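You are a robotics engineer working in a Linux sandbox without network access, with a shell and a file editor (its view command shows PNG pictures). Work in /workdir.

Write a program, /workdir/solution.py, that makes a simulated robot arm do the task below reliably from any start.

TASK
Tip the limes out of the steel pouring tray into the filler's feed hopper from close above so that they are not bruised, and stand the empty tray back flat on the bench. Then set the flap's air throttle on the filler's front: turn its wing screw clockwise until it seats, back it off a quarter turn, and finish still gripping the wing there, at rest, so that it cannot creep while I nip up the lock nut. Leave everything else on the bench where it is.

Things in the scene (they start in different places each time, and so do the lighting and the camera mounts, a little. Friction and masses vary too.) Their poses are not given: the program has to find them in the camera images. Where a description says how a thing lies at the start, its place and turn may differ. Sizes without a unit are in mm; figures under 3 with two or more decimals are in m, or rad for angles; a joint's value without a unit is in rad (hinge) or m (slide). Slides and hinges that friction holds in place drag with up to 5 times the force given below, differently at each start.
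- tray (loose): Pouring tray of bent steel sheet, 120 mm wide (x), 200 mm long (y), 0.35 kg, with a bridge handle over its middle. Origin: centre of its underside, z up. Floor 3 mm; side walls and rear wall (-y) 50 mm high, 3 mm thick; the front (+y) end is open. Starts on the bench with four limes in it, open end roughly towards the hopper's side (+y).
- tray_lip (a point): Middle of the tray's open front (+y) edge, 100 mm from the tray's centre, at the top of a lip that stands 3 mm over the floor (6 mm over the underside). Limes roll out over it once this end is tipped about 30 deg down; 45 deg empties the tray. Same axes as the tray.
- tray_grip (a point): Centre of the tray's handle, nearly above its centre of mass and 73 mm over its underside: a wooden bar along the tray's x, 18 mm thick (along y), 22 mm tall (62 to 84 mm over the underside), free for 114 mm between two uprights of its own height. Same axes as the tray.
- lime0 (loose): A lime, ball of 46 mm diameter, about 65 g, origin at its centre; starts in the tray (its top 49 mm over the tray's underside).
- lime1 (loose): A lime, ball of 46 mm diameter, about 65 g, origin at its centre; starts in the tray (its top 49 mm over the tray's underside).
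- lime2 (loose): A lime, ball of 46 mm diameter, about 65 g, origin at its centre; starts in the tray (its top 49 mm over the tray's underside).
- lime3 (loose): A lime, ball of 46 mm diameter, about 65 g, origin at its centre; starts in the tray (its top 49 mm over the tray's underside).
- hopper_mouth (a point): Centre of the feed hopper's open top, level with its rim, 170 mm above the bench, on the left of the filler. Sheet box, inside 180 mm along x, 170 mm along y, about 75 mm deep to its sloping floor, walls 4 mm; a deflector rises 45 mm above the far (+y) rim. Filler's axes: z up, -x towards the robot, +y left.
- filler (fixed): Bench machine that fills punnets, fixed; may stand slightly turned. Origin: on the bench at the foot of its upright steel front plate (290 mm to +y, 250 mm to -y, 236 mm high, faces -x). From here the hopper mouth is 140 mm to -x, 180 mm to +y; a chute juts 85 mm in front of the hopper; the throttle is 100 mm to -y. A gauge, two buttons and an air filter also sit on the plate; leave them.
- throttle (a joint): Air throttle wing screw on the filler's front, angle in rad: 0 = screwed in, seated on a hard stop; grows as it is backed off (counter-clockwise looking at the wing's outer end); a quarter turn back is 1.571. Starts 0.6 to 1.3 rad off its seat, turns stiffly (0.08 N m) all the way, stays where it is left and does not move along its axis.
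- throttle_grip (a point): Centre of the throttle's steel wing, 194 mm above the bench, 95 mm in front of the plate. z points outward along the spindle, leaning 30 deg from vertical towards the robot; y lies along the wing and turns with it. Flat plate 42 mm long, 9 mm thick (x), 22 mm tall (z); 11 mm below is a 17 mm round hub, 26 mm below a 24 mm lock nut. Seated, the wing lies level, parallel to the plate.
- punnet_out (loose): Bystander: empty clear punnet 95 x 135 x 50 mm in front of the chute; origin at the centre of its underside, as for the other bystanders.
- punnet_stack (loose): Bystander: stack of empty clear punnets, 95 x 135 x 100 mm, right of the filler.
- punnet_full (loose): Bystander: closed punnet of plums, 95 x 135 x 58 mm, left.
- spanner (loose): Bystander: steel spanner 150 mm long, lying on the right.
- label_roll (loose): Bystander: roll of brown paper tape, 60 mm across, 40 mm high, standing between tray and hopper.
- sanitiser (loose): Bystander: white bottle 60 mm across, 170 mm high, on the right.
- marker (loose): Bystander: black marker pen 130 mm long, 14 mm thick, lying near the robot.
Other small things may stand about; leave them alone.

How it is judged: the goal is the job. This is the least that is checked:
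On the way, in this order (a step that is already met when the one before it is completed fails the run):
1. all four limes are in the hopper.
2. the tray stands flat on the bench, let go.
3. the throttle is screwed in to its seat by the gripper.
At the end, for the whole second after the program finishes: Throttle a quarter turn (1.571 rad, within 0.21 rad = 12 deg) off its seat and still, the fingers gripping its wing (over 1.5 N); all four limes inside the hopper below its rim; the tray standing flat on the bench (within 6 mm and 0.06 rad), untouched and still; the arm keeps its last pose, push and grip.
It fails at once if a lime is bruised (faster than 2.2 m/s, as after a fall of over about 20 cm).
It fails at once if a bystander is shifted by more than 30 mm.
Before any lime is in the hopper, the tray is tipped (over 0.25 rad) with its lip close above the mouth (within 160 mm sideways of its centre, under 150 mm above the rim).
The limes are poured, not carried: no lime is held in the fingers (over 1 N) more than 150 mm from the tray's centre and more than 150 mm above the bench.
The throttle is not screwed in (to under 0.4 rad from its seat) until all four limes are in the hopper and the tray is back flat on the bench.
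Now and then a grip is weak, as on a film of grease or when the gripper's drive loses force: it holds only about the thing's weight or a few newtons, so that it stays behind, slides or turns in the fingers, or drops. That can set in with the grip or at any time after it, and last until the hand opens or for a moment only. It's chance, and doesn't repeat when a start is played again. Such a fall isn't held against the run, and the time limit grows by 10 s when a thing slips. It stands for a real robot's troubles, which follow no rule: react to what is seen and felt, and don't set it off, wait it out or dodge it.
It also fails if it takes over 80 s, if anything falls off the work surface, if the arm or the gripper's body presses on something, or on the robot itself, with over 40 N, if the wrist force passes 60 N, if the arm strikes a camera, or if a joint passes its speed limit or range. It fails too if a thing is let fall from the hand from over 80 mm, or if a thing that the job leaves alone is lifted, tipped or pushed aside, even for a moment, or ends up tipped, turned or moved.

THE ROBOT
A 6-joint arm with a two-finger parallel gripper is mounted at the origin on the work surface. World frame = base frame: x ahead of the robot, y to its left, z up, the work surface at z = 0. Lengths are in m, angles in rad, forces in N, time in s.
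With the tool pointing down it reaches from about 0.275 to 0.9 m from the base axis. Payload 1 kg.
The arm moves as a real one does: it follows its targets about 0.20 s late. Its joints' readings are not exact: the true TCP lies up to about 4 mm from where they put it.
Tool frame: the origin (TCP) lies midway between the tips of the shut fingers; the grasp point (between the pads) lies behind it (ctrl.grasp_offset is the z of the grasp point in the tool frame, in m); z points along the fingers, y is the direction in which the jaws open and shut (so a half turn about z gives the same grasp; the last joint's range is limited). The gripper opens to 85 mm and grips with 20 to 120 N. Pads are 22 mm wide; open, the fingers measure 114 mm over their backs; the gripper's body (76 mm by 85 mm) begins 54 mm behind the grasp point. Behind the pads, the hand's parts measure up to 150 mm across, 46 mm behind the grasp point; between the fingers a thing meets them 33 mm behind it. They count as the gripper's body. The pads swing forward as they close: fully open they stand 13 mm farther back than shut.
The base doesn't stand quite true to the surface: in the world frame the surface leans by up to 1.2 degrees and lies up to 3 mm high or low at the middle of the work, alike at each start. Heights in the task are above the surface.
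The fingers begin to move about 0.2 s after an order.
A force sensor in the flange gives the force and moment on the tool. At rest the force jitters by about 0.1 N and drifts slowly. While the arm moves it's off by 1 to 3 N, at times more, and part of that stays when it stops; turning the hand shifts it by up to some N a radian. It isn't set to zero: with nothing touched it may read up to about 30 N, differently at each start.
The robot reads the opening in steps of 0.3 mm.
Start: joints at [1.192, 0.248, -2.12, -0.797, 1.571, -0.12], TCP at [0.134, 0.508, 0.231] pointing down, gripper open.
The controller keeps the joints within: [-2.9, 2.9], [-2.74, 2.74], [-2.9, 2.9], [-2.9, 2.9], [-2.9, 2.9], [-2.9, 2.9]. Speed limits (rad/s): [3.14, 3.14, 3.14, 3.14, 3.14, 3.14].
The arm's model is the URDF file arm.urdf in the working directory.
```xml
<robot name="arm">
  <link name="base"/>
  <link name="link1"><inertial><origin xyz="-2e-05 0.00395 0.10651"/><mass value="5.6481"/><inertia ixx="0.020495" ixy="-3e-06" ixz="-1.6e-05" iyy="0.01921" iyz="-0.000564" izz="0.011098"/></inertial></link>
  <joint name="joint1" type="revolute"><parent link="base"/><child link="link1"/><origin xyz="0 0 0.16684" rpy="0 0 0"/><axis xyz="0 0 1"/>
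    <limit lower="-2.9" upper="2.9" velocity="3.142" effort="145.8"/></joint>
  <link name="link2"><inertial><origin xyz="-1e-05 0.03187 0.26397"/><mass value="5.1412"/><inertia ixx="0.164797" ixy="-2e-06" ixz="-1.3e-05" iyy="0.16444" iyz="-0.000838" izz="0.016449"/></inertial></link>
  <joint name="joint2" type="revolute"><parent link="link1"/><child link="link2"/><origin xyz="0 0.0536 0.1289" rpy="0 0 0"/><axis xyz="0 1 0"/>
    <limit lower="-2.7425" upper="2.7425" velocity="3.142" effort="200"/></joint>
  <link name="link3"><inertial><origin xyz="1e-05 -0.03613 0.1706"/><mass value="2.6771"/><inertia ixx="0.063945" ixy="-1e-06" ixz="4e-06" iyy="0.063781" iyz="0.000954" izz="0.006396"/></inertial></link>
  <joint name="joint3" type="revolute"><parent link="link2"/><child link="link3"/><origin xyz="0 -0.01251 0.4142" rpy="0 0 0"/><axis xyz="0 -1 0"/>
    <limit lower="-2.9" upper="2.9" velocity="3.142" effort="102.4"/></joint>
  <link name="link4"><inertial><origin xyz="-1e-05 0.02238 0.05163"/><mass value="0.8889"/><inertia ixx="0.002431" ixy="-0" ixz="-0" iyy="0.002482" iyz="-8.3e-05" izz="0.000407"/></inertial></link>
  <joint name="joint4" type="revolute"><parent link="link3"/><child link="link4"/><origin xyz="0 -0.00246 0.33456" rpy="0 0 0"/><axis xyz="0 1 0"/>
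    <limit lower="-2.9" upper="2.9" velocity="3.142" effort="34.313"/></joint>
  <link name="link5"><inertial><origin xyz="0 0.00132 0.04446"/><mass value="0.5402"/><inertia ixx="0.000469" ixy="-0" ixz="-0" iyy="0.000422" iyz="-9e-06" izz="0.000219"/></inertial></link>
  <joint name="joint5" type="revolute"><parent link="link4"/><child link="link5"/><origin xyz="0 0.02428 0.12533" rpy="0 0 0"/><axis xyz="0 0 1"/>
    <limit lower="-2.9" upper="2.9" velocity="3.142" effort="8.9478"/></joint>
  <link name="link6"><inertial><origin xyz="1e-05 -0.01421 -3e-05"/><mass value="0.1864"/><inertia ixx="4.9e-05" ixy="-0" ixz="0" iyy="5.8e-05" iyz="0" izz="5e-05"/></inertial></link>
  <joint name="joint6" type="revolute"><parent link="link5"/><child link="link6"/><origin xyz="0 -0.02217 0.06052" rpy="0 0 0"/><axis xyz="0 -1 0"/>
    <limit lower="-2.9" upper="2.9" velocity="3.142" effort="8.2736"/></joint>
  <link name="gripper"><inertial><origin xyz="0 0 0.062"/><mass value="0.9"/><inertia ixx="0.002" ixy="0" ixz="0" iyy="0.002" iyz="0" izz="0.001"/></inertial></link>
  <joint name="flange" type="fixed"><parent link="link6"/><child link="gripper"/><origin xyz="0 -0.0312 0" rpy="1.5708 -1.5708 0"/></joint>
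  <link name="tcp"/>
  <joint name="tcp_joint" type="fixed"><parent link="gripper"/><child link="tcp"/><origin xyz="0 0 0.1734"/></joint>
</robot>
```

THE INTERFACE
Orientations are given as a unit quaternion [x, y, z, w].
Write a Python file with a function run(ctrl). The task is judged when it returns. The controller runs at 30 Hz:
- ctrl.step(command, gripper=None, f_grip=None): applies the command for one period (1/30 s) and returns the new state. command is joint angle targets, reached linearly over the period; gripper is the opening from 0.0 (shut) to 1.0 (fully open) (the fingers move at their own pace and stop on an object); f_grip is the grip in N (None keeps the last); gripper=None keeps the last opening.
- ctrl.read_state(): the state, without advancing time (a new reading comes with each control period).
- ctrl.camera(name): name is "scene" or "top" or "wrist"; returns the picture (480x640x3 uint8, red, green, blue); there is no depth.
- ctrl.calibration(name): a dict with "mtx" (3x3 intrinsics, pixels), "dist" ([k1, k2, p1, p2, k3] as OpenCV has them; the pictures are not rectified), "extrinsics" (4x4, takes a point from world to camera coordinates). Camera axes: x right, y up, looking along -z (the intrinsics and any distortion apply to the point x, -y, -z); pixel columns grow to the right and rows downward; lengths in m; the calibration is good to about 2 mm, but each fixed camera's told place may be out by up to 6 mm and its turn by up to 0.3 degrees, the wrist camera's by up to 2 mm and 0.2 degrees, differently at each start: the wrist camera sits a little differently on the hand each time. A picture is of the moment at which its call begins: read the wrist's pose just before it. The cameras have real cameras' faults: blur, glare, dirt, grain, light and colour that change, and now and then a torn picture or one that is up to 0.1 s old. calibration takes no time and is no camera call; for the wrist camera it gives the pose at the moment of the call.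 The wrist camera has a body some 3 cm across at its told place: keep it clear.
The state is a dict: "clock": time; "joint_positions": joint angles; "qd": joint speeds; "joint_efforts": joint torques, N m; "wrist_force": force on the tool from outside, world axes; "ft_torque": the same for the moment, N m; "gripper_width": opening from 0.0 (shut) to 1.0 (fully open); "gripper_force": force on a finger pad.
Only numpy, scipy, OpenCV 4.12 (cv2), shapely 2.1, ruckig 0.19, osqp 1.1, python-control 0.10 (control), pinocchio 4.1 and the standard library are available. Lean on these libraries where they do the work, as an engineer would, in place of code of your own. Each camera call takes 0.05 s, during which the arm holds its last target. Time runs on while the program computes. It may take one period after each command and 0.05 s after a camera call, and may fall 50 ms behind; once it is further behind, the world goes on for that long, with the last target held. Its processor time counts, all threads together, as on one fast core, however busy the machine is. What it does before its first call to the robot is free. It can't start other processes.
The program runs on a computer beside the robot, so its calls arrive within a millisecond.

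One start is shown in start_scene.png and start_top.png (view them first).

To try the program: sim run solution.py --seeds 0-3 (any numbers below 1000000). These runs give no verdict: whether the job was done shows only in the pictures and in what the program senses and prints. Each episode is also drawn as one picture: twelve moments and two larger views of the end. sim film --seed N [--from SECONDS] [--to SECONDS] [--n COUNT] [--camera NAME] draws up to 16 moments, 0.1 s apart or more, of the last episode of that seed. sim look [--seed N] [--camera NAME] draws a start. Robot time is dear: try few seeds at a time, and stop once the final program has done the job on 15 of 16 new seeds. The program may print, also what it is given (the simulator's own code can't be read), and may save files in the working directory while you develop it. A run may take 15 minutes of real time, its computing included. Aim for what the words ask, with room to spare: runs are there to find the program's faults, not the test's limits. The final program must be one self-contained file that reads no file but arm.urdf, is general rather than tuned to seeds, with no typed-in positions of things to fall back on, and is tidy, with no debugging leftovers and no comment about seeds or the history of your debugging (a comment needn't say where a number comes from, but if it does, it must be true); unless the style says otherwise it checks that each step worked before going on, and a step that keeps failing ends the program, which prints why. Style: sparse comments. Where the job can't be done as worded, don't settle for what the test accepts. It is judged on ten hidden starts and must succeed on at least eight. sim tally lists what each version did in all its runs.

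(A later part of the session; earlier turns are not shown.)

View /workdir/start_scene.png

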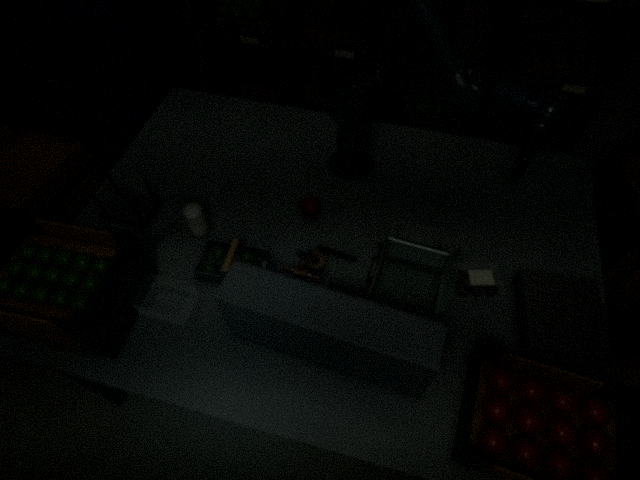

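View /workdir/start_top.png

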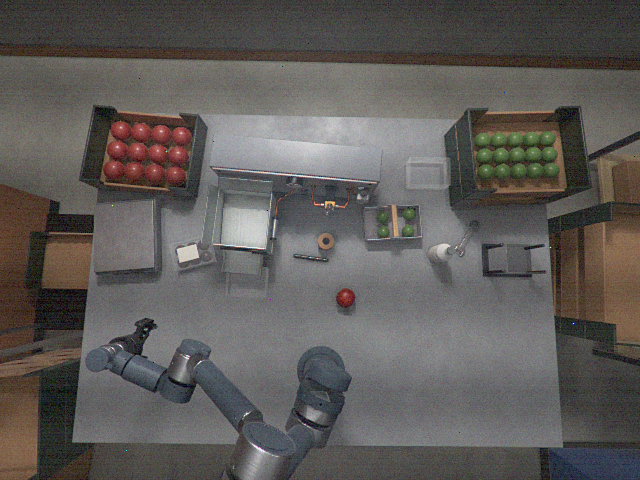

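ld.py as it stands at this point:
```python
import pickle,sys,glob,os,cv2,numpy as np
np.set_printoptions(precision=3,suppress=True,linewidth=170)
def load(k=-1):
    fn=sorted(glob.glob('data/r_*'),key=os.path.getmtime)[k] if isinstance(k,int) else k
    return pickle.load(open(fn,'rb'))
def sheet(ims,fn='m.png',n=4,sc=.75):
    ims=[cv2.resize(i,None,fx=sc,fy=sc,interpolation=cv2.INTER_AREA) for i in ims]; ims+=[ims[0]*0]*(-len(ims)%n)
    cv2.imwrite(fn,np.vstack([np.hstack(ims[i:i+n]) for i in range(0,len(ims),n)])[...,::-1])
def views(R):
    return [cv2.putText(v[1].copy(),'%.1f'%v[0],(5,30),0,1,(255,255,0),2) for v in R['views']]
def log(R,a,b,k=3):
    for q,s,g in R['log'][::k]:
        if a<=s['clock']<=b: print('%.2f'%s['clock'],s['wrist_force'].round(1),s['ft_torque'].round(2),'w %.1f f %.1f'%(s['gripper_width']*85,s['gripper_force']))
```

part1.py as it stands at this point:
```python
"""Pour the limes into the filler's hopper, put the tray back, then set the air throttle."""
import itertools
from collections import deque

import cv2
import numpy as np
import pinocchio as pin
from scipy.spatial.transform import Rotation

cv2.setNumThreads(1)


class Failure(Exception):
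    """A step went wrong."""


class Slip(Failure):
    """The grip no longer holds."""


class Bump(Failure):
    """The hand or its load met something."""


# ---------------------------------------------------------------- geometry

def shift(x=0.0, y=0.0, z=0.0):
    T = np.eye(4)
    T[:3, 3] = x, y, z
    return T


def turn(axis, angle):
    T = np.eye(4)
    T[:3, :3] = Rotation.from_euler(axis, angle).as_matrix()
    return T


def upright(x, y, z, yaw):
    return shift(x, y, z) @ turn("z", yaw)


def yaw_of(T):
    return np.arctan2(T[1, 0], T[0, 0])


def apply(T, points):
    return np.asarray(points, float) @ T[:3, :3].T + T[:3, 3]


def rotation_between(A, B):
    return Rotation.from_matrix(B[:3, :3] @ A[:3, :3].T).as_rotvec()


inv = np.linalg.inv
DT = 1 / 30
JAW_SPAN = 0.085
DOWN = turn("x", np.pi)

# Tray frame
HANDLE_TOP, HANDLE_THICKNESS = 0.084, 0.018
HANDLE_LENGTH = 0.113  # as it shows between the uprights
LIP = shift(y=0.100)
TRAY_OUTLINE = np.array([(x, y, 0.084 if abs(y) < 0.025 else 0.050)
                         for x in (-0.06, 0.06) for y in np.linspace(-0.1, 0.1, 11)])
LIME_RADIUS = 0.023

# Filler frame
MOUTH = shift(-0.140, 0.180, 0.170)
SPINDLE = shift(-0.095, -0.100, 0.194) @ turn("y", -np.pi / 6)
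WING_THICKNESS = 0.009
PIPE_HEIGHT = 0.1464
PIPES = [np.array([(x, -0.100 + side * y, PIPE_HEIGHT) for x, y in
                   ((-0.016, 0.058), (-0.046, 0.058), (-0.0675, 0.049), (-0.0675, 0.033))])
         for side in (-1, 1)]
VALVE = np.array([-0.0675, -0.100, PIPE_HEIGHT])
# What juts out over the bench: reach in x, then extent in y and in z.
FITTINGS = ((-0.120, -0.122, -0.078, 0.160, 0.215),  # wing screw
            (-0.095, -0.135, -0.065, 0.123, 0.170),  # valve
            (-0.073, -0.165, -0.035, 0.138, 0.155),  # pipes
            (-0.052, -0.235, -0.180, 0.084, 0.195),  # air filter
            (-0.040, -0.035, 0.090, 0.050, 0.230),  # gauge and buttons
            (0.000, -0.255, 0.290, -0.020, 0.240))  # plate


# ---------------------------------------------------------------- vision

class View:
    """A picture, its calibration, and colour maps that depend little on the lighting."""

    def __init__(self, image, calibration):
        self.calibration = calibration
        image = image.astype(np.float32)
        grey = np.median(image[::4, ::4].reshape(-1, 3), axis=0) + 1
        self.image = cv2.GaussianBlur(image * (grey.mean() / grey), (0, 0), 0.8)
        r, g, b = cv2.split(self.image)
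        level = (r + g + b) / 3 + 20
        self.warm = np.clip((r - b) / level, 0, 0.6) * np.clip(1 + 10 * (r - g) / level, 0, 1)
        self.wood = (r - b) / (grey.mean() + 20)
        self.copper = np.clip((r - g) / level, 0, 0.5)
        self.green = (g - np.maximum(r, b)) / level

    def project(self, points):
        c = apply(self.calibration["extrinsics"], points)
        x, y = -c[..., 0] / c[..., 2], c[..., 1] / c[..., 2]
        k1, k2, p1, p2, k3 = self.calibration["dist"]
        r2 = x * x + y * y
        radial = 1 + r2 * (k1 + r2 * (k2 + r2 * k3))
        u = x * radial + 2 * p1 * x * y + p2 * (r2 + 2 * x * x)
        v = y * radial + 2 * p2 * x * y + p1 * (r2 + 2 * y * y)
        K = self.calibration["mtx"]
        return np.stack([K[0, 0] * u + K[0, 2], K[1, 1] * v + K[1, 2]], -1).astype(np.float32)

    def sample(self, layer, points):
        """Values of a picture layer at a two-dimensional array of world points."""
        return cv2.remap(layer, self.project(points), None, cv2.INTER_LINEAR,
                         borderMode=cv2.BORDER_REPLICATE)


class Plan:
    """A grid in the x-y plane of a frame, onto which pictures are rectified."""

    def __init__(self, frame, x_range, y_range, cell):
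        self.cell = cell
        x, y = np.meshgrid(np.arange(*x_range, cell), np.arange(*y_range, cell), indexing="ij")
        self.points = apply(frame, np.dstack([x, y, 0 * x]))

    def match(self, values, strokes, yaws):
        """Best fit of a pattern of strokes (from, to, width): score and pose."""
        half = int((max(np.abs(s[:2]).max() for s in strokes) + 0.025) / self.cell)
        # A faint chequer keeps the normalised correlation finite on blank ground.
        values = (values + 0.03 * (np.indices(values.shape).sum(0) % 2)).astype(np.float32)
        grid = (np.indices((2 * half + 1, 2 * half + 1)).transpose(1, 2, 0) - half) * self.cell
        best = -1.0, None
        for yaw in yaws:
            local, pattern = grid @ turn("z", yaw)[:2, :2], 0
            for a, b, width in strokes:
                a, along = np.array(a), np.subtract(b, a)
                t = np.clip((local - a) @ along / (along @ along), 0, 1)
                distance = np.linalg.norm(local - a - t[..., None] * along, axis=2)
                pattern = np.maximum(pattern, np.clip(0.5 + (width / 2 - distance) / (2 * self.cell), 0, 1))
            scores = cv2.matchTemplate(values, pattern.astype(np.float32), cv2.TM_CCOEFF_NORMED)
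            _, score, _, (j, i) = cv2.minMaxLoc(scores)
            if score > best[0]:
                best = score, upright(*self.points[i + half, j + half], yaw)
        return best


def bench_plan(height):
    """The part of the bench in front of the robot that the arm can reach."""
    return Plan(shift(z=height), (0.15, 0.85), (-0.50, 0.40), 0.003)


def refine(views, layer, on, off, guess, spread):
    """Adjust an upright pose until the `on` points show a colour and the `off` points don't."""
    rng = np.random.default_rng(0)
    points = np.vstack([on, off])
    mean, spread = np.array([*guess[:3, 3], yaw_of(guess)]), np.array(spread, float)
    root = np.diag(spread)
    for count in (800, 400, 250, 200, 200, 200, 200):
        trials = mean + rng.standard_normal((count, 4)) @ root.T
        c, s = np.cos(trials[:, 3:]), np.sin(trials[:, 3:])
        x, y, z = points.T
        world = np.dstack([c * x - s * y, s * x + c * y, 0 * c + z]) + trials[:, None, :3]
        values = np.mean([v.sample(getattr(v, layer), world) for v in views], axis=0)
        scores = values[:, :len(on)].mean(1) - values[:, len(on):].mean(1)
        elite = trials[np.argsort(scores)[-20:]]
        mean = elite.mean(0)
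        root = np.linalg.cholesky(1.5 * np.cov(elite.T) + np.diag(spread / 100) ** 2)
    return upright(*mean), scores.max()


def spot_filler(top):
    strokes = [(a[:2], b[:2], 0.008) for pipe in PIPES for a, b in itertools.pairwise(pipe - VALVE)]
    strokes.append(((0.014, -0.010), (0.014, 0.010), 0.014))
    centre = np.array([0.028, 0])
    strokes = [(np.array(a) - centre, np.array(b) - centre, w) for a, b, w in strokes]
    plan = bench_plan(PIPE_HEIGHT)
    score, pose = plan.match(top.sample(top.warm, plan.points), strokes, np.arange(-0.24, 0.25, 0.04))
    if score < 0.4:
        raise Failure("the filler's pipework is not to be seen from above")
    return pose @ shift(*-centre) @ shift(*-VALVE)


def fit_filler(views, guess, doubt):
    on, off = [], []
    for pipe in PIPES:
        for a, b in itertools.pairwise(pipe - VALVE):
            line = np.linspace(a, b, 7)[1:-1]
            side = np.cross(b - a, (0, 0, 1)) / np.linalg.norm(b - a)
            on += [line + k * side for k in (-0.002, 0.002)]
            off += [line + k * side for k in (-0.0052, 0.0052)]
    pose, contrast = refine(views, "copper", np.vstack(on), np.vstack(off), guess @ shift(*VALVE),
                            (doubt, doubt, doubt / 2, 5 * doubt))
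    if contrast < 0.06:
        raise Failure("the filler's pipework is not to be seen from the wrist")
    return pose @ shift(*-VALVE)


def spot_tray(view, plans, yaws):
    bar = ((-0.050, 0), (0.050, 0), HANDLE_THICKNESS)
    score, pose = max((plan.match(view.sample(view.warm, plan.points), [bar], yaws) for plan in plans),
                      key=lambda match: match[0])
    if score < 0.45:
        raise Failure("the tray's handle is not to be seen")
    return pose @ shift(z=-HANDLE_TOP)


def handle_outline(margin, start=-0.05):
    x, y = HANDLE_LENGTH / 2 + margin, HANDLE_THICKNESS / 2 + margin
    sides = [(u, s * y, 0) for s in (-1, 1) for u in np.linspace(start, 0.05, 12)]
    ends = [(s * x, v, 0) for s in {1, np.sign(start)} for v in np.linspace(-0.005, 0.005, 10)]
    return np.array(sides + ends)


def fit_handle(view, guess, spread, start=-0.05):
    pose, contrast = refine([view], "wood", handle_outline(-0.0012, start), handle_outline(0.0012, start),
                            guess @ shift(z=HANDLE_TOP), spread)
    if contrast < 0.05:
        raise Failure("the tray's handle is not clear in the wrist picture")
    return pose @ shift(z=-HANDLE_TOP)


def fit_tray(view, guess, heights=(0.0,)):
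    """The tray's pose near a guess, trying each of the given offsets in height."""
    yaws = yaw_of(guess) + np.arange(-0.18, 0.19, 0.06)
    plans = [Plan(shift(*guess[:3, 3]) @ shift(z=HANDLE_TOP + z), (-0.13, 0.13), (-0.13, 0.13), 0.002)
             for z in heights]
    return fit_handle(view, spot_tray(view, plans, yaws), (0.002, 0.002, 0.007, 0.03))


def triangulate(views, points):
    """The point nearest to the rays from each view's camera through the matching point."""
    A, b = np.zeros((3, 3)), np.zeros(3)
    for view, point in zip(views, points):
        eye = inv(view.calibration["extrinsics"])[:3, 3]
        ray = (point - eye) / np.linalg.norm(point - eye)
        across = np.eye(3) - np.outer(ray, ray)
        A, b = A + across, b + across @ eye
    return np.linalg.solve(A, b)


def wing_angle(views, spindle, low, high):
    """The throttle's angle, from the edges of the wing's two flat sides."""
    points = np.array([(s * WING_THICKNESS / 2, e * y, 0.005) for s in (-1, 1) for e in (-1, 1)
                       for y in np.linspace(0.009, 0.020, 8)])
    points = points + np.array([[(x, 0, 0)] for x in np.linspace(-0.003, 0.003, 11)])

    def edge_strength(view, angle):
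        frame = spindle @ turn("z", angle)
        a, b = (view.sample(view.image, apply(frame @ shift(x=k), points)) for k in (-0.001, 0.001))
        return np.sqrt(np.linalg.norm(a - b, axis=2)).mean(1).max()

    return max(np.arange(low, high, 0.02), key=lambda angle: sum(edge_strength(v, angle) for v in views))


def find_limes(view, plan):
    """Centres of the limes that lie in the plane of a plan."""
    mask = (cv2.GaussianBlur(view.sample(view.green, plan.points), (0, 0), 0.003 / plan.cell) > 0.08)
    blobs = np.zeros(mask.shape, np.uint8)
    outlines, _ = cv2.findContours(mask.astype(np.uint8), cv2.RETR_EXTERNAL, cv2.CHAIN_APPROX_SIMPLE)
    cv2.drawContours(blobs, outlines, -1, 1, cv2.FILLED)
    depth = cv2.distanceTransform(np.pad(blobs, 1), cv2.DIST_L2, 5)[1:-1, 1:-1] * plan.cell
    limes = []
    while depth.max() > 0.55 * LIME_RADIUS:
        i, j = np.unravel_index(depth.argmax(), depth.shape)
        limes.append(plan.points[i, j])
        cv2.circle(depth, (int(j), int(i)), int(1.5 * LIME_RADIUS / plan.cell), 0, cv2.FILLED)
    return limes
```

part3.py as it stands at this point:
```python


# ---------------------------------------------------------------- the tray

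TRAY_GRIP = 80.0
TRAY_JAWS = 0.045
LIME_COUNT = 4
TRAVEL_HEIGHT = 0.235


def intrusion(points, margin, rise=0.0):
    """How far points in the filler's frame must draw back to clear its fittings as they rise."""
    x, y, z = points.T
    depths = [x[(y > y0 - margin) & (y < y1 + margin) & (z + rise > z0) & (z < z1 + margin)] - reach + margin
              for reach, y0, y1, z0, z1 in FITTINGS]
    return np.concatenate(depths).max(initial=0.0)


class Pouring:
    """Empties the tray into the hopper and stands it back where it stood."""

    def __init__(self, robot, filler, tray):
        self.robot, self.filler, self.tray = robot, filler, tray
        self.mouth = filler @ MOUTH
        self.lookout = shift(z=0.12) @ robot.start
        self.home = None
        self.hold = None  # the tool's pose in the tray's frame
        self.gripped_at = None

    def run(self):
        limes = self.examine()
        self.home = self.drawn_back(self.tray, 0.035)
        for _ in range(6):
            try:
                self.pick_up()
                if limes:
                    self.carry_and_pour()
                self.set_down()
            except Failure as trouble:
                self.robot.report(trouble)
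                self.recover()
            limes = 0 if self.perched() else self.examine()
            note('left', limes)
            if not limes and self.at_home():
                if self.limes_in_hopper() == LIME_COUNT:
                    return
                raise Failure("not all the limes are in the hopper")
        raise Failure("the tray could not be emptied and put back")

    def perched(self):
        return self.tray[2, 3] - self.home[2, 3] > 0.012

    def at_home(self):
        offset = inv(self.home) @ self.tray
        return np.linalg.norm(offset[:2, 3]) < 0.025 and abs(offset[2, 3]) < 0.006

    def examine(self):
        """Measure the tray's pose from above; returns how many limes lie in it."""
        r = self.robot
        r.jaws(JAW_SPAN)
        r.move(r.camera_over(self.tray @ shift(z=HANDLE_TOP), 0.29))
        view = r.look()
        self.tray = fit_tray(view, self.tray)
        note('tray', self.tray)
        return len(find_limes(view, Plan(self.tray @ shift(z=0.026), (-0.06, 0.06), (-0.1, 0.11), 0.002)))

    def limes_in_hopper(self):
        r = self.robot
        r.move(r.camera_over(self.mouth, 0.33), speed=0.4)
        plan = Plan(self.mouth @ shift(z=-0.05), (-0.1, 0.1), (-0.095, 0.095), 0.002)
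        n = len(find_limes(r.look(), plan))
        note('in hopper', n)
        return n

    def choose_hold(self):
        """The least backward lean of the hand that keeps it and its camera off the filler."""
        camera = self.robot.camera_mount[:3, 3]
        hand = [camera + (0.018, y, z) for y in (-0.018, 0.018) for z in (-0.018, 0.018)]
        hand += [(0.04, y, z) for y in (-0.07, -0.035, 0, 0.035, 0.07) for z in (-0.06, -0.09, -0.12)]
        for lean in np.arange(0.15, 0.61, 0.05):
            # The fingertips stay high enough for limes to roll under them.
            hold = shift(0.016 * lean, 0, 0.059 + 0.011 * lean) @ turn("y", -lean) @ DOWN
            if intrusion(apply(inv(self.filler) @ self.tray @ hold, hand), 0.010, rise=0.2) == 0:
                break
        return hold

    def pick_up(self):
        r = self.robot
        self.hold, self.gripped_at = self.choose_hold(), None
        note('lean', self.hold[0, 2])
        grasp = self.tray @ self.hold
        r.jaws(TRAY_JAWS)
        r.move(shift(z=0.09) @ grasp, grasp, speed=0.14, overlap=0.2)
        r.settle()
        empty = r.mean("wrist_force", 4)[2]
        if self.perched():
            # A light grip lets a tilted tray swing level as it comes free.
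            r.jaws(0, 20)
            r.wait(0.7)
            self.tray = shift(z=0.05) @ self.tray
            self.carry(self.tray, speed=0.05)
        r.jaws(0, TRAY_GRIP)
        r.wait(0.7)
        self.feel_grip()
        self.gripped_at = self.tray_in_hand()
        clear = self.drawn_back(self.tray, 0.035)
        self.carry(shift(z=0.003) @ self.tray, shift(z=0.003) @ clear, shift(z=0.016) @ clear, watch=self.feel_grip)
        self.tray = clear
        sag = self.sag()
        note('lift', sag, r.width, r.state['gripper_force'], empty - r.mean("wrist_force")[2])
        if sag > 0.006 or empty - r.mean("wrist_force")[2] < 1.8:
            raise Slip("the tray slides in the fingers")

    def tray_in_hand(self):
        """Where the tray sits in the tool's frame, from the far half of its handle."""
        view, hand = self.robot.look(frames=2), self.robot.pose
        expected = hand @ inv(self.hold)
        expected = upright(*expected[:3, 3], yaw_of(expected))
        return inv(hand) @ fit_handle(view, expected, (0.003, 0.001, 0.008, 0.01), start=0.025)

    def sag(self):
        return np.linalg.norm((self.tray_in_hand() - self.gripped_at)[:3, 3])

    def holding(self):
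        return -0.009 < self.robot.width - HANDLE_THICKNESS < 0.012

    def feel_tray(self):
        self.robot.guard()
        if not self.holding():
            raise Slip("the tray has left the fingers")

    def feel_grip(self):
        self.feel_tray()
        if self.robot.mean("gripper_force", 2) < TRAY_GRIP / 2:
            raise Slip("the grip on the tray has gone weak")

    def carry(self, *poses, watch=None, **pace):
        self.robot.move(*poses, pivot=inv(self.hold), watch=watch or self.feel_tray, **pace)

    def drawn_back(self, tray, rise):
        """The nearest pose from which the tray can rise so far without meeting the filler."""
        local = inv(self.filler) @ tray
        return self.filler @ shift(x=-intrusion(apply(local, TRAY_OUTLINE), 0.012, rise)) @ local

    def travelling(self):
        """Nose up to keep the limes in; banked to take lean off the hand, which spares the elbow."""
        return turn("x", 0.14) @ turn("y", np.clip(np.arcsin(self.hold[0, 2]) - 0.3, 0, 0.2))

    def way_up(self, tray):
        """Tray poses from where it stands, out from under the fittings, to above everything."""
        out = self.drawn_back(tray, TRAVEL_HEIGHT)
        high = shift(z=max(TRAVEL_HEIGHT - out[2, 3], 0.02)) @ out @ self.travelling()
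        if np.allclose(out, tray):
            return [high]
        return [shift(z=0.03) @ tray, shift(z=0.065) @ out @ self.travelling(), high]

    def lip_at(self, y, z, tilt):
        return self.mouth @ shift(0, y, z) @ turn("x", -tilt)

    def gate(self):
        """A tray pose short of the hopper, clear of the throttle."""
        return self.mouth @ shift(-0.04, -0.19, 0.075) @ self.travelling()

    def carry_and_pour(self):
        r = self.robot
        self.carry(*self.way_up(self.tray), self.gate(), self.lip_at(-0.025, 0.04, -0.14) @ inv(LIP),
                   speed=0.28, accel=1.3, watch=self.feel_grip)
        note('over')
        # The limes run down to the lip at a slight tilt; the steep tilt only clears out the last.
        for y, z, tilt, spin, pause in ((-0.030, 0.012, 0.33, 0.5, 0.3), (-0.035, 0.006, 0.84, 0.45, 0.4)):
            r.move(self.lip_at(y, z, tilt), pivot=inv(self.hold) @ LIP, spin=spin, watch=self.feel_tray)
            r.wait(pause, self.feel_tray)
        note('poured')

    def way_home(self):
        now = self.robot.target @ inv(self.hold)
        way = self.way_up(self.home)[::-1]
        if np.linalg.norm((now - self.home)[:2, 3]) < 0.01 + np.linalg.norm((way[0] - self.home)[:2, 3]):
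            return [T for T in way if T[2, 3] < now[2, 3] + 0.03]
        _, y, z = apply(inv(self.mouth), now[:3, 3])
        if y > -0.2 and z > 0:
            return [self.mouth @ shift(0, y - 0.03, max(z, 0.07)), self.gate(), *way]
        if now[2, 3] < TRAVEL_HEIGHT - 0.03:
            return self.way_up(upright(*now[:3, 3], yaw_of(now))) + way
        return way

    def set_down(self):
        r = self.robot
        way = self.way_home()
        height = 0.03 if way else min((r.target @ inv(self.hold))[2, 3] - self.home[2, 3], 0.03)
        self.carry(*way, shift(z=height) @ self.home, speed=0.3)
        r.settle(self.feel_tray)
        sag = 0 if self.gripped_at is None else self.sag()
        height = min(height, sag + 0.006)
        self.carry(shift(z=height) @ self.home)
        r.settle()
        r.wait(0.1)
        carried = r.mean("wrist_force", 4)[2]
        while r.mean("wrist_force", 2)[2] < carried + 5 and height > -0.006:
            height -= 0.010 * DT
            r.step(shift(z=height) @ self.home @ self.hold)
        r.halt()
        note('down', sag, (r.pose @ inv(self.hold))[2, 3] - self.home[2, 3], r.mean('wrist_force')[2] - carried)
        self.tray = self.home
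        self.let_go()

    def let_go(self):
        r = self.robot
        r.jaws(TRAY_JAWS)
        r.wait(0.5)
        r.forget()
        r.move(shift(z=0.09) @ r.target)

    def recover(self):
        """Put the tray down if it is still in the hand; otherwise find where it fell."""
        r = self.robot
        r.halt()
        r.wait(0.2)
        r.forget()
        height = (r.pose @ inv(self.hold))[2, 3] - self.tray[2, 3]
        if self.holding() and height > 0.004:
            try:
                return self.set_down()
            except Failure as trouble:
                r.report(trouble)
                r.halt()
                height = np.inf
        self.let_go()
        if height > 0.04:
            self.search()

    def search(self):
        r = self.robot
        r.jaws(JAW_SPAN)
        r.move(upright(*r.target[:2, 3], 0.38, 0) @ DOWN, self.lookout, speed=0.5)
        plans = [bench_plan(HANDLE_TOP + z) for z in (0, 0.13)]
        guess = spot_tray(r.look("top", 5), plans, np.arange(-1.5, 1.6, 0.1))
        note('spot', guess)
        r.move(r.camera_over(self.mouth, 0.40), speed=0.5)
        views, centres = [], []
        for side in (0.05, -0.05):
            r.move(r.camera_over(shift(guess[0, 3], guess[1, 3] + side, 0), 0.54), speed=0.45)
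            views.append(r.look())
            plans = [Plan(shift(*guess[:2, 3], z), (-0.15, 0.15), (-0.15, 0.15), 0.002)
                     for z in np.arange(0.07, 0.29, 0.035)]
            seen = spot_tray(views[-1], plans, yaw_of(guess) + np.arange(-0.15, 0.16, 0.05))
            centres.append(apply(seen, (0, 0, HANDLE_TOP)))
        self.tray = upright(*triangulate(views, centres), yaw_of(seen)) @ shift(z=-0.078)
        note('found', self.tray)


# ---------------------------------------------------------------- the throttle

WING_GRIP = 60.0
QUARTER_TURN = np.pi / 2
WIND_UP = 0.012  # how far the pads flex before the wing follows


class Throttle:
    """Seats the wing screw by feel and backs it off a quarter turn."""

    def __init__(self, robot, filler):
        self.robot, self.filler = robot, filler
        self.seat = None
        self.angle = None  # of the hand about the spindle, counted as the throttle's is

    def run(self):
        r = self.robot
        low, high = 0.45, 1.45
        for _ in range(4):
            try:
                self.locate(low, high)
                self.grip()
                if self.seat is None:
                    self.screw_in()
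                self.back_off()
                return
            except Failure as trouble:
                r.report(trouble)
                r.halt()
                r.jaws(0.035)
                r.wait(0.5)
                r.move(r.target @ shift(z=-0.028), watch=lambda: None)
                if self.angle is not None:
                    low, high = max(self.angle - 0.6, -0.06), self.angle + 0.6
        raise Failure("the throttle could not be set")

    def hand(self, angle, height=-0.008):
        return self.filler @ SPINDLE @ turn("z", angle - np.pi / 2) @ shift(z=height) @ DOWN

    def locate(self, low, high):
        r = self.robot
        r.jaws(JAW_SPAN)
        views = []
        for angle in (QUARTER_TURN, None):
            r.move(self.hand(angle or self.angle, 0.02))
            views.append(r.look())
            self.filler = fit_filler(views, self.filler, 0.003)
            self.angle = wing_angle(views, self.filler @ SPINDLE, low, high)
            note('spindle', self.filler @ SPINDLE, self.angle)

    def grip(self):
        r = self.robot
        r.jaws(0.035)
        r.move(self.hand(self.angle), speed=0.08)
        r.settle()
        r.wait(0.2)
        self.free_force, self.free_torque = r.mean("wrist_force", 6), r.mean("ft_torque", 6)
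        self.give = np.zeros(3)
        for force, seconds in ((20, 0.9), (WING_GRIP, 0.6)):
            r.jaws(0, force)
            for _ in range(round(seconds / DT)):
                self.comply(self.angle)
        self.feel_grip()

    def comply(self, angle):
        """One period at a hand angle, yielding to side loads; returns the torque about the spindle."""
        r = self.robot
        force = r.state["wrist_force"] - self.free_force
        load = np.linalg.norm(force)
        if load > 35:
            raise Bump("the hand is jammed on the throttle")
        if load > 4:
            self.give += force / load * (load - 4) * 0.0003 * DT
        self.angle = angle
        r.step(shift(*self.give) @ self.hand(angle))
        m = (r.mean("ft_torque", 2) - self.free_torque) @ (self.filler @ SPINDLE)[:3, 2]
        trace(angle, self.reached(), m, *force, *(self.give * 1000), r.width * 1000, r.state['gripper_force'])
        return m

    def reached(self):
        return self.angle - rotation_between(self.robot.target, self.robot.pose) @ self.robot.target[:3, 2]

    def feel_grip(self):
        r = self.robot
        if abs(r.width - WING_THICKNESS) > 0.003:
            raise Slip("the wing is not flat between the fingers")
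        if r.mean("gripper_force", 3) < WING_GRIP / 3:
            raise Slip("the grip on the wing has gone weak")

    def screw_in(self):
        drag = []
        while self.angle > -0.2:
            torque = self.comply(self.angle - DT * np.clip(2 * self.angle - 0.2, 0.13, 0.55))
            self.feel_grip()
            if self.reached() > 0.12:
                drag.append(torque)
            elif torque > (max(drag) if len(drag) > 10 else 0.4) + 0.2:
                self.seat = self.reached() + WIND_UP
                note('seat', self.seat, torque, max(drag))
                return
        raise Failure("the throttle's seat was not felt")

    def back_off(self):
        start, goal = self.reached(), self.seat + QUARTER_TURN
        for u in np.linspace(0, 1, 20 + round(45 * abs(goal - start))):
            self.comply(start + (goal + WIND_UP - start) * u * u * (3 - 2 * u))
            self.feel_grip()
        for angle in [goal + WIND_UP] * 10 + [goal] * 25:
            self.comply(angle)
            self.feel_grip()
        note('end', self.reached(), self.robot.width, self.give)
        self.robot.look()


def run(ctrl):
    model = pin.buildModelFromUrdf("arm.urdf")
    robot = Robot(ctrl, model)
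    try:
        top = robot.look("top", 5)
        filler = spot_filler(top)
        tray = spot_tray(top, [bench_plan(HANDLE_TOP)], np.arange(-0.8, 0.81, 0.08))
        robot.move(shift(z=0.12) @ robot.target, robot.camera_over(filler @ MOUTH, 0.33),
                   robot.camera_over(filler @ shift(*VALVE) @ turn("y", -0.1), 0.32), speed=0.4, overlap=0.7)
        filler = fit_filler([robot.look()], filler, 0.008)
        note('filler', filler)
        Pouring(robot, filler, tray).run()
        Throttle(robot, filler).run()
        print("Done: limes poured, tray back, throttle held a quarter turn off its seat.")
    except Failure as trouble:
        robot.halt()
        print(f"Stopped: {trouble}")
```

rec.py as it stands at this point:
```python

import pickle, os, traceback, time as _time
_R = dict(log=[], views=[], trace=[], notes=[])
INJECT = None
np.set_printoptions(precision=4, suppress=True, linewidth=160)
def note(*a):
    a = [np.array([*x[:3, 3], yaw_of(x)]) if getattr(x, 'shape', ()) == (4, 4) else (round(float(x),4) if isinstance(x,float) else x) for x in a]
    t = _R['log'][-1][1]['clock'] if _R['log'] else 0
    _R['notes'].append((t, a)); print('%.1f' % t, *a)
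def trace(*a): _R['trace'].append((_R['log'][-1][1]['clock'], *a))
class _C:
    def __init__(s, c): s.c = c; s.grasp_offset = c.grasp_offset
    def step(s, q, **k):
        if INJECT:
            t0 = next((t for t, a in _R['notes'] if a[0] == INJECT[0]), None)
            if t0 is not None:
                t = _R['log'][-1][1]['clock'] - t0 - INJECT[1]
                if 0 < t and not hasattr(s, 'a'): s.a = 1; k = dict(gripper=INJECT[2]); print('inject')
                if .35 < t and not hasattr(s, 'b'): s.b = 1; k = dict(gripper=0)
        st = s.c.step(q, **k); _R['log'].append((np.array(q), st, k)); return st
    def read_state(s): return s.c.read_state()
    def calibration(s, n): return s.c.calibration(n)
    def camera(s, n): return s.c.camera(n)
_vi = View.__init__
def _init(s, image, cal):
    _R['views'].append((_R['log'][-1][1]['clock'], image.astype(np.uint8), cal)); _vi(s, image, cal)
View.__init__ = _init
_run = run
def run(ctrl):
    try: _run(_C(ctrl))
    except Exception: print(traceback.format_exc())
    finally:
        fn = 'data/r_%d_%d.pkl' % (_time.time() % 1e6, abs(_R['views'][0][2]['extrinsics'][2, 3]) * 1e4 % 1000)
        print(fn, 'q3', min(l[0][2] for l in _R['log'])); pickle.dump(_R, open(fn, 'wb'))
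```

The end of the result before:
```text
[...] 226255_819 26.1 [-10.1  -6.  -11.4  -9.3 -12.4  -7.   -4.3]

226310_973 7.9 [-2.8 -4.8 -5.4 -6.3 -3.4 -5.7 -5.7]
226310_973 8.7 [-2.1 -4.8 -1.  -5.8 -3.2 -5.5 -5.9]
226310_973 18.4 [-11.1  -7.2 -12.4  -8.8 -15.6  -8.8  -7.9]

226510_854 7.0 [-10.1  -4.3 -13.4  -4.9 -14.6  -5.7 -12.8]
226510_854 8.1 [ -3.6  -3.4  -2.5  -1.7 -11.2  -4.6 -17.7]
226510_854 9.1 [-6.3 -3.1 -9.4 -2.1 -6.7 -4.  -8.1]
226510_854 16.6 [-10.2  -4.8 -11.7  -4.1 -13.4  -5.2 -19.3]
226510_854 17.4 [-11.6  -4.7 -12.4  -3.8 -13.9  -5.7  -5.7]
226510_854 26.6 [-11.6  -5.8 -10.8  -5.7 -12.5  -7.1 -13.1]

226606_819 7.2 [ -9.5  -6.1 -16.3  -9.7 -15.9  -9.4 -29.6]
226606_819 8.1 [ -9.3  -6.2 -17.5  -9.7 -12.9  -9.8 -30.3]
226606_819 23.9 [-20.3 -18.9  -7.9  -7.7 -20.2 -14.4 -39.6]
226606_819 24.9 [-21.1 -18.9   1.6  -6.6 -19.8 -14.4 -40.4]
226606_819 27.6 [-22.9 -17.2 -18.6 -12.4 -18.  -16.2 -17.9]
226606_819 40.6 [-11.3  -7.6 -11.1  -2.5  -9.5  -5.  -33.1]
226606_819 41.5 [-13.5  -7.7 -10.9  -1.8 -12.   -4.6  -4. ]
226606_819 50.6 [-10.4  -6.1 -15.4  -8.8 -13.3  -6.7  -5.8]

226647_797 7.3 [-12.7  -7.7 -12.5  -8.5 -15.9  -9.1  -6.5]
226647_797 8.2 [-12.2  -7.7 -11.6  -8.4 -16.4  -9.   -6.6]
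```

```bash
cd /workdir; python3 - <<'E'
s=open('part1.py').read()
s=s.replace('''def spot_tray(view, plans, yaws):''','''def spot_tray(view, plans, yaws, least=0.45):''').replace("if score < 0.45:","if score < least:")
a=s.index('def handle_outline'); b=s.index('def triangulate')
s=s[:a]+'''def fit_handle(view, guess, spread, start=-0.05):
    """Fit the outline of the handle, from `start` along it to its far end."""
    def outline(margin):
        x, y = HANDLE_LENGTH / 2 + margin, HANDLE_THICKNESS / 2 + margin
        sides = [(u, s * y, 0) for s in (-1, 1) for u in np.linspace(start, 0.05, 12)]
        ends = [(s * x, v, 0) for s in {1, np.sign(start)} for v in np.linspace(-0.005, 0.005, 10)]
        return np.array(sides + ends)

    top = guess @ shift(z=HANDLE_TOP)
    margin = 0.004 * np.linalg.norm(view.eye - top[:3, 3])
    pose, contrast = refine([view], "wood", outline(-margin), outline(margin), top, spread)
    if contrast < 0.04:
        raise Failure("the tray's handle is not clear in the wrist picture")
    return pose @ shift(z=-HANDLE_TOP)


def fit_tray(view, guess):
    plan = Plan(shift(*guess[:3, 3]) @ shift(z=HANDLE_TOP), (-0.13, 0.13), (-0.13, 0.13), 0.002)
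    guess = spot_tray(view, [plan], yaw_of(guess) + np.arange(-0.24, 0.25, 0.06))
    return fit_handle(view, guess, (0.002, 0.002, 0.007, 0.03))


'''+s[b:]
s=s.replace('''        eye = inv(view.calibration["extrinsics"])[:3, 3]
        ray = (point - eye) / np.linalg.norm(point - eye)''','''        ray = (point - view.eye) / np.linalg.norm(point - view.eye)''').replace("across @ eye","across @ view.eye")
s=s.replace('''        self.calibration = calibration
''','''        self.calibration = calibration
        self.eye = inv(calibration["extrinsics"])[:3, 3]
''')
a=s.index('def find_limes')
s=s[:a]+'''def count_limes(view, plan):
    """How many lime-sized discs fit into the green patches of a plan."""
    green = cv2.GaussianBlur(view.sample(view.green, plan.points), (0, 0), 0.002 / plan.cell)
    mask = (green > max(0.06, 0.3 * np.percentile(green, 98))).astype(np.uint8)
    outlines, _ = cv2.findContours(1 - np.pad(mask, 1), cv2.RETR_LIST, cv2.CHAIN_APPROX_SIMPLE)
    highlights = [o for o in outlines if cv2.contourArea(o) * plan.cell ** 2 < LIME_RADIUS ** 2]
    mask = cv2.drawContours(np.pad(mask, 1), highlights, -1, 1, cv2.FILLED)
    depth = cv2.distanceTransform(mask, cv2.DIST_L2, 5) * plan.cell
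    count = 0
    while depth.max() > 0.55 * LIME_RADIUS:
        cv2.circle(depth, cv2.minMaxLoc(depth)[3], int(1.5 * LIME_RADIUS / plan.cell), 0, cv2.FILLED)
        count += 1
    return count
'''
open('part1.py','w').write(s)

s=open('part2.py').read()
s+='''
    def see(self, interpret, camera="wrist", frames=3):
        """Interpret a picture, taking another if that fails."""
        for _ in range(2):
            try:
                return interpret(self.look(camera, frames))
            except Failure as trouble:
                self.report(trouble)
        return interpret(self.look(camera, 2 * frames))
'''
open('part2.py','w').write(s)

s=open('part3.py').read()
def rep(a,b,new):
    global s
    i=s.index(a); j=s.index(b,i); s=s[:i]+new+s[j:]
rep('        self.lookout','    def pick_up','''        self.home = None
        self.hold = None  # the tool's pose in the tray's frame
        self.limes = 0  # seen in the tray

    def run(self):
        self.examine()
        if not self.limes:
            raise Failure("no limes are to be seen in the tray")
        self.home = self.drawn_back(self.tray, 0.035)
        for _ in range(6):
            try:
                self.pick_up()
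                if self.limes:
                    self.carry_and_pour()
                self.set_down()
            except Failure as trouble:
                self.robot.report(trouble)
                self.recover()
            if not self.perched():
                self.examine()
            if not self.limes and self.at_home():
                return self.check_hopper()
        raise Failure("the tray could not be emptied and put back")

    def perched(self):
        return self.tray[2, 3] - self.home[2, 3] > 0.025

    def at_home(self):
        offset = inv(self.home) @ self.tray
        return np.linalg.norm(offset[:2, 3]) < 0.025 and abs(offset[2, 3]) < 0.006

    def limes_in_tray(self, view):
        return count_limes(view, Plan(self.tray @ shift(z=0.026), (-0.06, 0.06), (-0.1, 0.11), 0.002))

    def examine(self):
        """Measure the tray's pose from above and count the limes in it."""
        r = self.robot
        r.jaws(JAW_SPAN)
        r.move(r.camera_over(self.tray @ shift(z=HANDLE_TOP), 0.29))
        self.tray, view = r.see(lambda view: (fit_tray(view, self.tray), view))
        self.limes = self.limes_in_tray(view)
        note('tray', self.tray, self.limes)

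    def check_hopper(self):
        r = self.robot
        plan = Plan(self.mouth @ shift(z=-0.055), (-0.095, 0.095), (-0.088, 0.088), 0.002)
        for x, y, distance in ((-0.02, 0, 0.33), (-0.06, 0.03, 0.26), (-0.04, -0.04, 0.28)):
            r.move(r.camera_over(self.mouth @ shift(x, y), distance), speed=0.4)
            count = count_limes(r.look(), plan)
            note('in hopper', count)
            if count >= LIME_COUNT:
                return
        raise Failure(f"only {count} limes are to be seen in the hopper")

    def choose_hold(self):
        """The least backward lean of the hand that keeps it and its camera off the filler."""
        camera = self.robot.camera_mount[:3, 3]
        hand = [camera + (0.018, y, z) for y in (-0.018, 0.018) for z in (-0.018, 0.018)]
        hand += [(x, k * y, z) for x, y, z in ((0.04, 0.043, -0.07), (0.04, 0.043, -0.12), (0.022, 0.07, -0.06))
                 for k in (-1, -0.5, 0, 0.5, 1)]
        for lean in np.arange(0.12, 0.53, 0.05):
            # The fingertips stay high enough for limes to roll under them.
            hold = shift(0.016 * lean, 0, 0.059 + 0.011 * lean) @ turn("y", -lean) @ DOWN
            points = np.vstack([apply(inv(self.filler) @ tray @ hold, hand) for tray in (self.tray, self.home)])
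            if intrusion(points, 0.010, rise=0.2) == 0:
                break
        return hold

''')
rep('    def pick_up','    def holding','''    def pick_up(self):
        r = self.robot
        self.hold = self.choose_hold()
        note('lean', self.hold[0, 2])
        grasp = self.tray @ self.hold
        r.jaws(TRAY_JAWS)
        r.move(shift(z=0.09) @ grasp, grasp, speed=0.14, overlap=0.2)
        r.settle()
        unloaded = r.mean("wrist_force", 4)[2]
        if self.perched():
            # A light grip lets a tilted tray swing level as it comes free.
            r.jaws(0, 20)
            r.wait(0.7)
            self.carry(shift(z=0.06) @ self.tray, speed=0.05)
        r.jaws(0, TRAY_GRIP)
        r.wait(0.7)
        self.feel_grip()
        before, tray = r.see(self.droop, frames=2), self.carried()
        clear = self.drawn_back(tray, 0.035)
        self.carry(shift(z=0.003) @ tray, shift(z=0.003) @ clear, shift(z=0.016) @ clear, watch=self.feel_grip)
        slide = r.see(self.droop, frames=2) - before
        note('lift', before, slide, r.width, r.state['gripper_force'], unloaded - r.mean("wrist_force")[2])
        if slide > 0.006 or unloaded - r.mean("wrist_force")[2] < 1.8:
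            raise Slip("the tray slides in the fingers")

    def carried(self):
        return self.robot.target @ inv(self.hold)

    def droop(self, view):
        """How far the handle hangs below its intended place in the fingers."""
        expected = upright(*self.carried()[:3, 3], yaw_of(self.carried()))
        seen = fit_handle(view, expected @ shift(z=-0.005), (0.003, 0.001, 0.008, 0.01), start=0.025)
        return (expected - seen)[2, 3]

''')
rep('    def carry_and_pour','    def way_home','''    def carry_and_pour(self):
        r = self.robot
        way = self.way_up(shift(z=-0.016) @ self.carried())
        self.carry(*way, self.gate(), self.lip_at(0.012, 0.045, -0.14) @ inv(LIP),
                   speed=0.28, accel=1.3, watch=self.feel_grip)
        note('over')
        # The limes run out at a slight tilt; the steep tilt only clears out the last.
        for y, z, tilt, spin, pause in ((0.012, 0.012, 0.33, 0.5, 0.3), (0.005, 0.006, 0.84, 0.45, 0.4)):
            r.move(self.lip_at(y, z, tilt), pivot=inv(self.hold) @ LIP, spin=spin, watch=self.feel_tray)
            r.wait(pause, self.feel_tray)
        note('poured')

''')
s=s.replace("now = self.robot.target @ inv(self.hold)","now = self.carried()")
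rep('    def set_down','# ------','''    def set_down(self):
        r = self.robot
        way = self.way_home()
        height = 0.03 if way else min((self.carried() - self.home)[2, 3], 0.03)
        self.carry(*way, shift(z=height) @ self.home, speed=0.3)
        r.settle(self.feel_tray)
        droop = r.see(self.droop, frames=2)
        height = min(height, max(droop, 0) + 0.003)
        self.carry(shift(z=height) @ self.home)
        r.settle()
        r.wait(0.1)
        hanging = r.mean("wrist_force", 4)[2]
        while r.mean("wrist_force", 2)[2] < hanging + 5 and height > -0.005:
            height -= 0.010 * DT
            r.step(shift(z=height) @ self.home @ self.hold)
        r.halt()
        note('down', droop, (self.carried() - self.home)[2, 3], r.mean('wrist_force')[2] - hanging)
        self.tray = self.home
        self.let_go()

    def let_go(self):
        r = self.robot
        r.jaws(TRAY_JAWS)
        r.wait(0.5)
        r.forget()
        r.move(shift(z=0.09) @ r.target)

    def recover(self):
        """Put the tray down if it is still in the hand; otherwise find where it fell."""
        r = self.robot
        for _ in range(3):
            r.halt()
            r.wait(0.2)
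            r.forget()
            lifted = (self.carried() - self.tray)[2, 3]
            if not self.holding() or lifted < 0.004:
                self.let_go()
                if lifted > 0.035:
                    self.search()
                return
            try:
                return self.set_down()
            except Failure as trouble:
                r.report(trouble)
        raise Failure("the tray could not be put down")

    def search(self):
        """Find a dropped tray, which may lie tilted or on top of something, from two viewpoints."""
        r = self.robot
        r.jaws(JAW_SPAN)
        x, y, _ = self.carried()[:3, 3]
        yaws = np.arange(-1.4, 1.41, 0.1)
        views, centres = [], []
        for side in (0.04, -0.05):
            r.move(r.camera_over(shift(max(x, 0.38), y + side), 0.56))
            plans = [Plan(shift(x, y, z), (-0.2, 0.2), (-0.2, 0.2), 0.003) for z in np.arange(0.08, 0.27, 0.045)]
            seen, view = r.see(lambda view: (spot_tray(view, plans, yaws, least=0.7), view))
            views.append(view)
            centres.append(apply(seen, (0, 0, HANDLE_TOP)))
            x, y, _ = centres[-1]
            yaws = yaw_of(seen) + np.arange(-0.12, 0.13, 0.03)
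        self.tray = upright(*triangulate(views, centres), yaw_of(seen)) @ shift(z=-0.080)
        self.limes = self.limes_in_tray(view)
        note('found', self.tray, self.limes)


''')
rep('        views = []\n        for angle in (QUARTER','    def grip(self)','''        views, angle = [], QUARTER_TURN
        for _ in range(2):
            r.move(self.hand(angle, 0.02))
            self.filler, views = r.see(lambda view: (fit_filler(views + [view], self.filler, 0.003), views + [view]))
            self.angle = angle = wing_angle(views, self.filler @ SPINDLE, low, high)
            note('spindle', self.filler @ SPINDLE, self.angle)

''')
rep('        top = robot.look("top", 5)','        robot.move(shift(z=0.12)','''        filler, tray = robot.see(spot_both, "top", frames=5)
''')
s=s.replace("filler = fit_filler([robot.look()], filler, 0.008)","filler = robot.see(lambda view: fit_filler([view], filler, 0.008))")
s=s.replace('''def run(ctrl):''','''# ---------------------------------------------------------------- the job

def spot_both(top):
    return spot_filler(top), spot_tray(top, [bench_plan(HANDLE_TOP)], np.arange(-0.88, 0.89, 0.08))


def run(ctrl):''')
s=s.replace("r.move(r.target @ shift(z=-0.028), watch=lambda: None)","r.forget()\n                r.move(r.target @ shift(z=-0.028))")
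open('part3.py','w').write(s)
s=open('rec.py').read()
s=s.replace("    finally:\n","    finally:\n        _R['end'] = np.median([ctrl.camera('top') for _ in range(3)], 0).astype(np.uint8)\n")
open('rec.py','w').write(s)
E
cat > a.py <<'E'
src=open('part1.py').read()+open('part2.py').read()+open('part3.py').read()
src=src.replace("        count += 1\n","        count += 1\n").replace("    while depth.max() > 0.55 * LIME_RADIUS:\n","    while print('%.0f'%(depth.max()*1000),end=' ') or depth.max() > 0.55 * LIME_RADIUS:\n").replace("    mask = (green >","    print('g%.2f'%np.percentile(green,98),end=' ')\n    mask = (green >").replace("    if contrast <","    print('c%.2f'%contrast,end=' ')\n    if contrast <").replace("    if score <","    print('s%.2f'%score,end=' ')\n    if score <")
exec(src)
from ld import *
for fn in sorted(glob.glob('data/r_*'),key=os.path.getmtime)[int(sys.argv[1]):]:
    R=load(fn); print(fn)
    for t,a in R['notes']:
        if a[0] not in('filler','tray','in hopper','found'): continue
        _,im,cal=[v for v in R['views'] if v[0]<=t][-1]; v=View(im,cal); print('  ',a[0],end=' ')
        if a[0]=='filler':
            F=upright(*a[1]); f,tr=spot_both(View(*R['views'][0][1:])); fit_filler([v],f,.008); print('coarse err',(f@shift(*VALVE)-F@shift(*VALVE))[:2,3],round(yaw_of(f)-yaw_of(F),2),end='')
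        if a[0]=='tray':
            T=upright(*a[1]); print((fit_tray(v,T)-T)[:3,3],end=' '); count_limes(v,Plan(T@shift(z=0.026),(-0.06,0.06),(-0.1,0.11),0.002))
        if a[0]=='in hopper': count_limes(v,Plan(F@MOUTH@shift(z=-0.055),(-0.095,0.095),(-0.088,0.088),0.002))
        if a[0]=='found':
            try: spot_tray(v,[Plan(shift(*a[1][:2],z),(-.2,.2),(-.2,.2),.003) for z in np.arange(.08,.27,.045)],np.arange(-1.4,1.41,.1))
            except Failure: pass
        print()
E
python3 a.py 2
```

```text
data/r_225938_927.pkl
   filler s0.67 s0.95 c0.36 coarse err [0.011 0.002] 0.03
   tray s0.98 c0.50 [-0.     0.     0.002] g0.29 22 22 20 20 0 
   tray s0.97 c0.47 [ 0.    -0.     0.001] g0.29 22 22 20 18 0 
   tray s0.98 c0.50 [-0.    -0.     0.001] g-0.00 0 
   in hopper g0.27 22 22 20 20 0 
data/r_226137_854.pkl
   filler s0.72 s0.85 c0.45 coarse err [-0.006  0.008] 0.01
   tray s0.82 c0.62 [-0.  0. -0.] g0.36 22 22 20 18 0 
   tray s0.88 c0.62 [-0.  0. -0.] g0.00 0 
   in hopper g0.41 20 20 19 18 0 
data/r_226192_848.pkl
   filler s0.65 s0.92 c0.46 coarse err [-0.002 -0.003] -0.01
   tray s0.97 c0.49 [-0. -0. -0.] g0.30 22 22 22 17 0 
   tray s0.97 c0.48 [0. 0. 0.] g-0.00 0 
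   in hopper g0.29 22 22 20 19 0 
data/r_226255_819.pkl
   filler s0.72 s0.92 c0.41 coarse err [0.004 0.   ] 0.01
   tray s0.93 c0.54 [-0.  0. -0.] g0.37 22 21 20 17 0 
   tray s0.92 c0.68 [-0. -0.  0.] g0.37 22 22 19 16 0 
   tray s0.94 c0.56 [ 0. -0.  0.] g0.01 0 
   in hopper g0.36 22 22 20 20 0 
data/r_226310_973.pkl
   filler s0.60 s0.77 c0.42 coarse err [-0.006  0.004] -0.03
   tray s0.94 c0.48 [-0.  0. -0.] g0.34 22 22 22 21 0 
   tray s0.97 c0.52 [-0. -0. -0.] g-0.00 0 
   in hopper g0.37 22 21 21 21 0 
data/r_226510_854.pkl
   filler s0.72 s0.85 c0.44 coarse err [-0.006  0.008] 0.01
   tray s0.82 c0.62 [-0. -0. -0.] g0.36 22 22 20 18 0 
   tray s0.95 c0.62 [ 0. -0. -0.] g0.36 22 22 20 18 0 
   tray s0.96 c0.61 [ 0.  0. -0.] g0.01 0 
   in hopper g0.41 22 20 19 19 0 
data/r_226606_819.pkl
   filler s0.72 s0.92 c0.41 coarse err [0.004 0.   ] 0.01
   tray s0.93 c0.55 [0. 0. 0.] g0.37 22 21 20 17 0 
   found s0.92 
   tray s0.88 c0.50 [ 0. -0. -0.] g0.41 22 22 18 16 0 
   tray s0.87 c0.50 [ 0. -0.  0.] g0.40 21 21 20 14 0 
   tray s0.94 c0.55 [-0.  0.  0.] g0.01 0 
   in hopper g0.36 22 21 21 21 0 
data/r_226647_797.pkl
   filler s0.65 s0.96 c0.43 coarse err [-0.004  0.001] 0.04
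   tray s0.97 c0.47 [ 0. -0.  0.] g0.37 22 22 21 21 0 
   found s0.48
```

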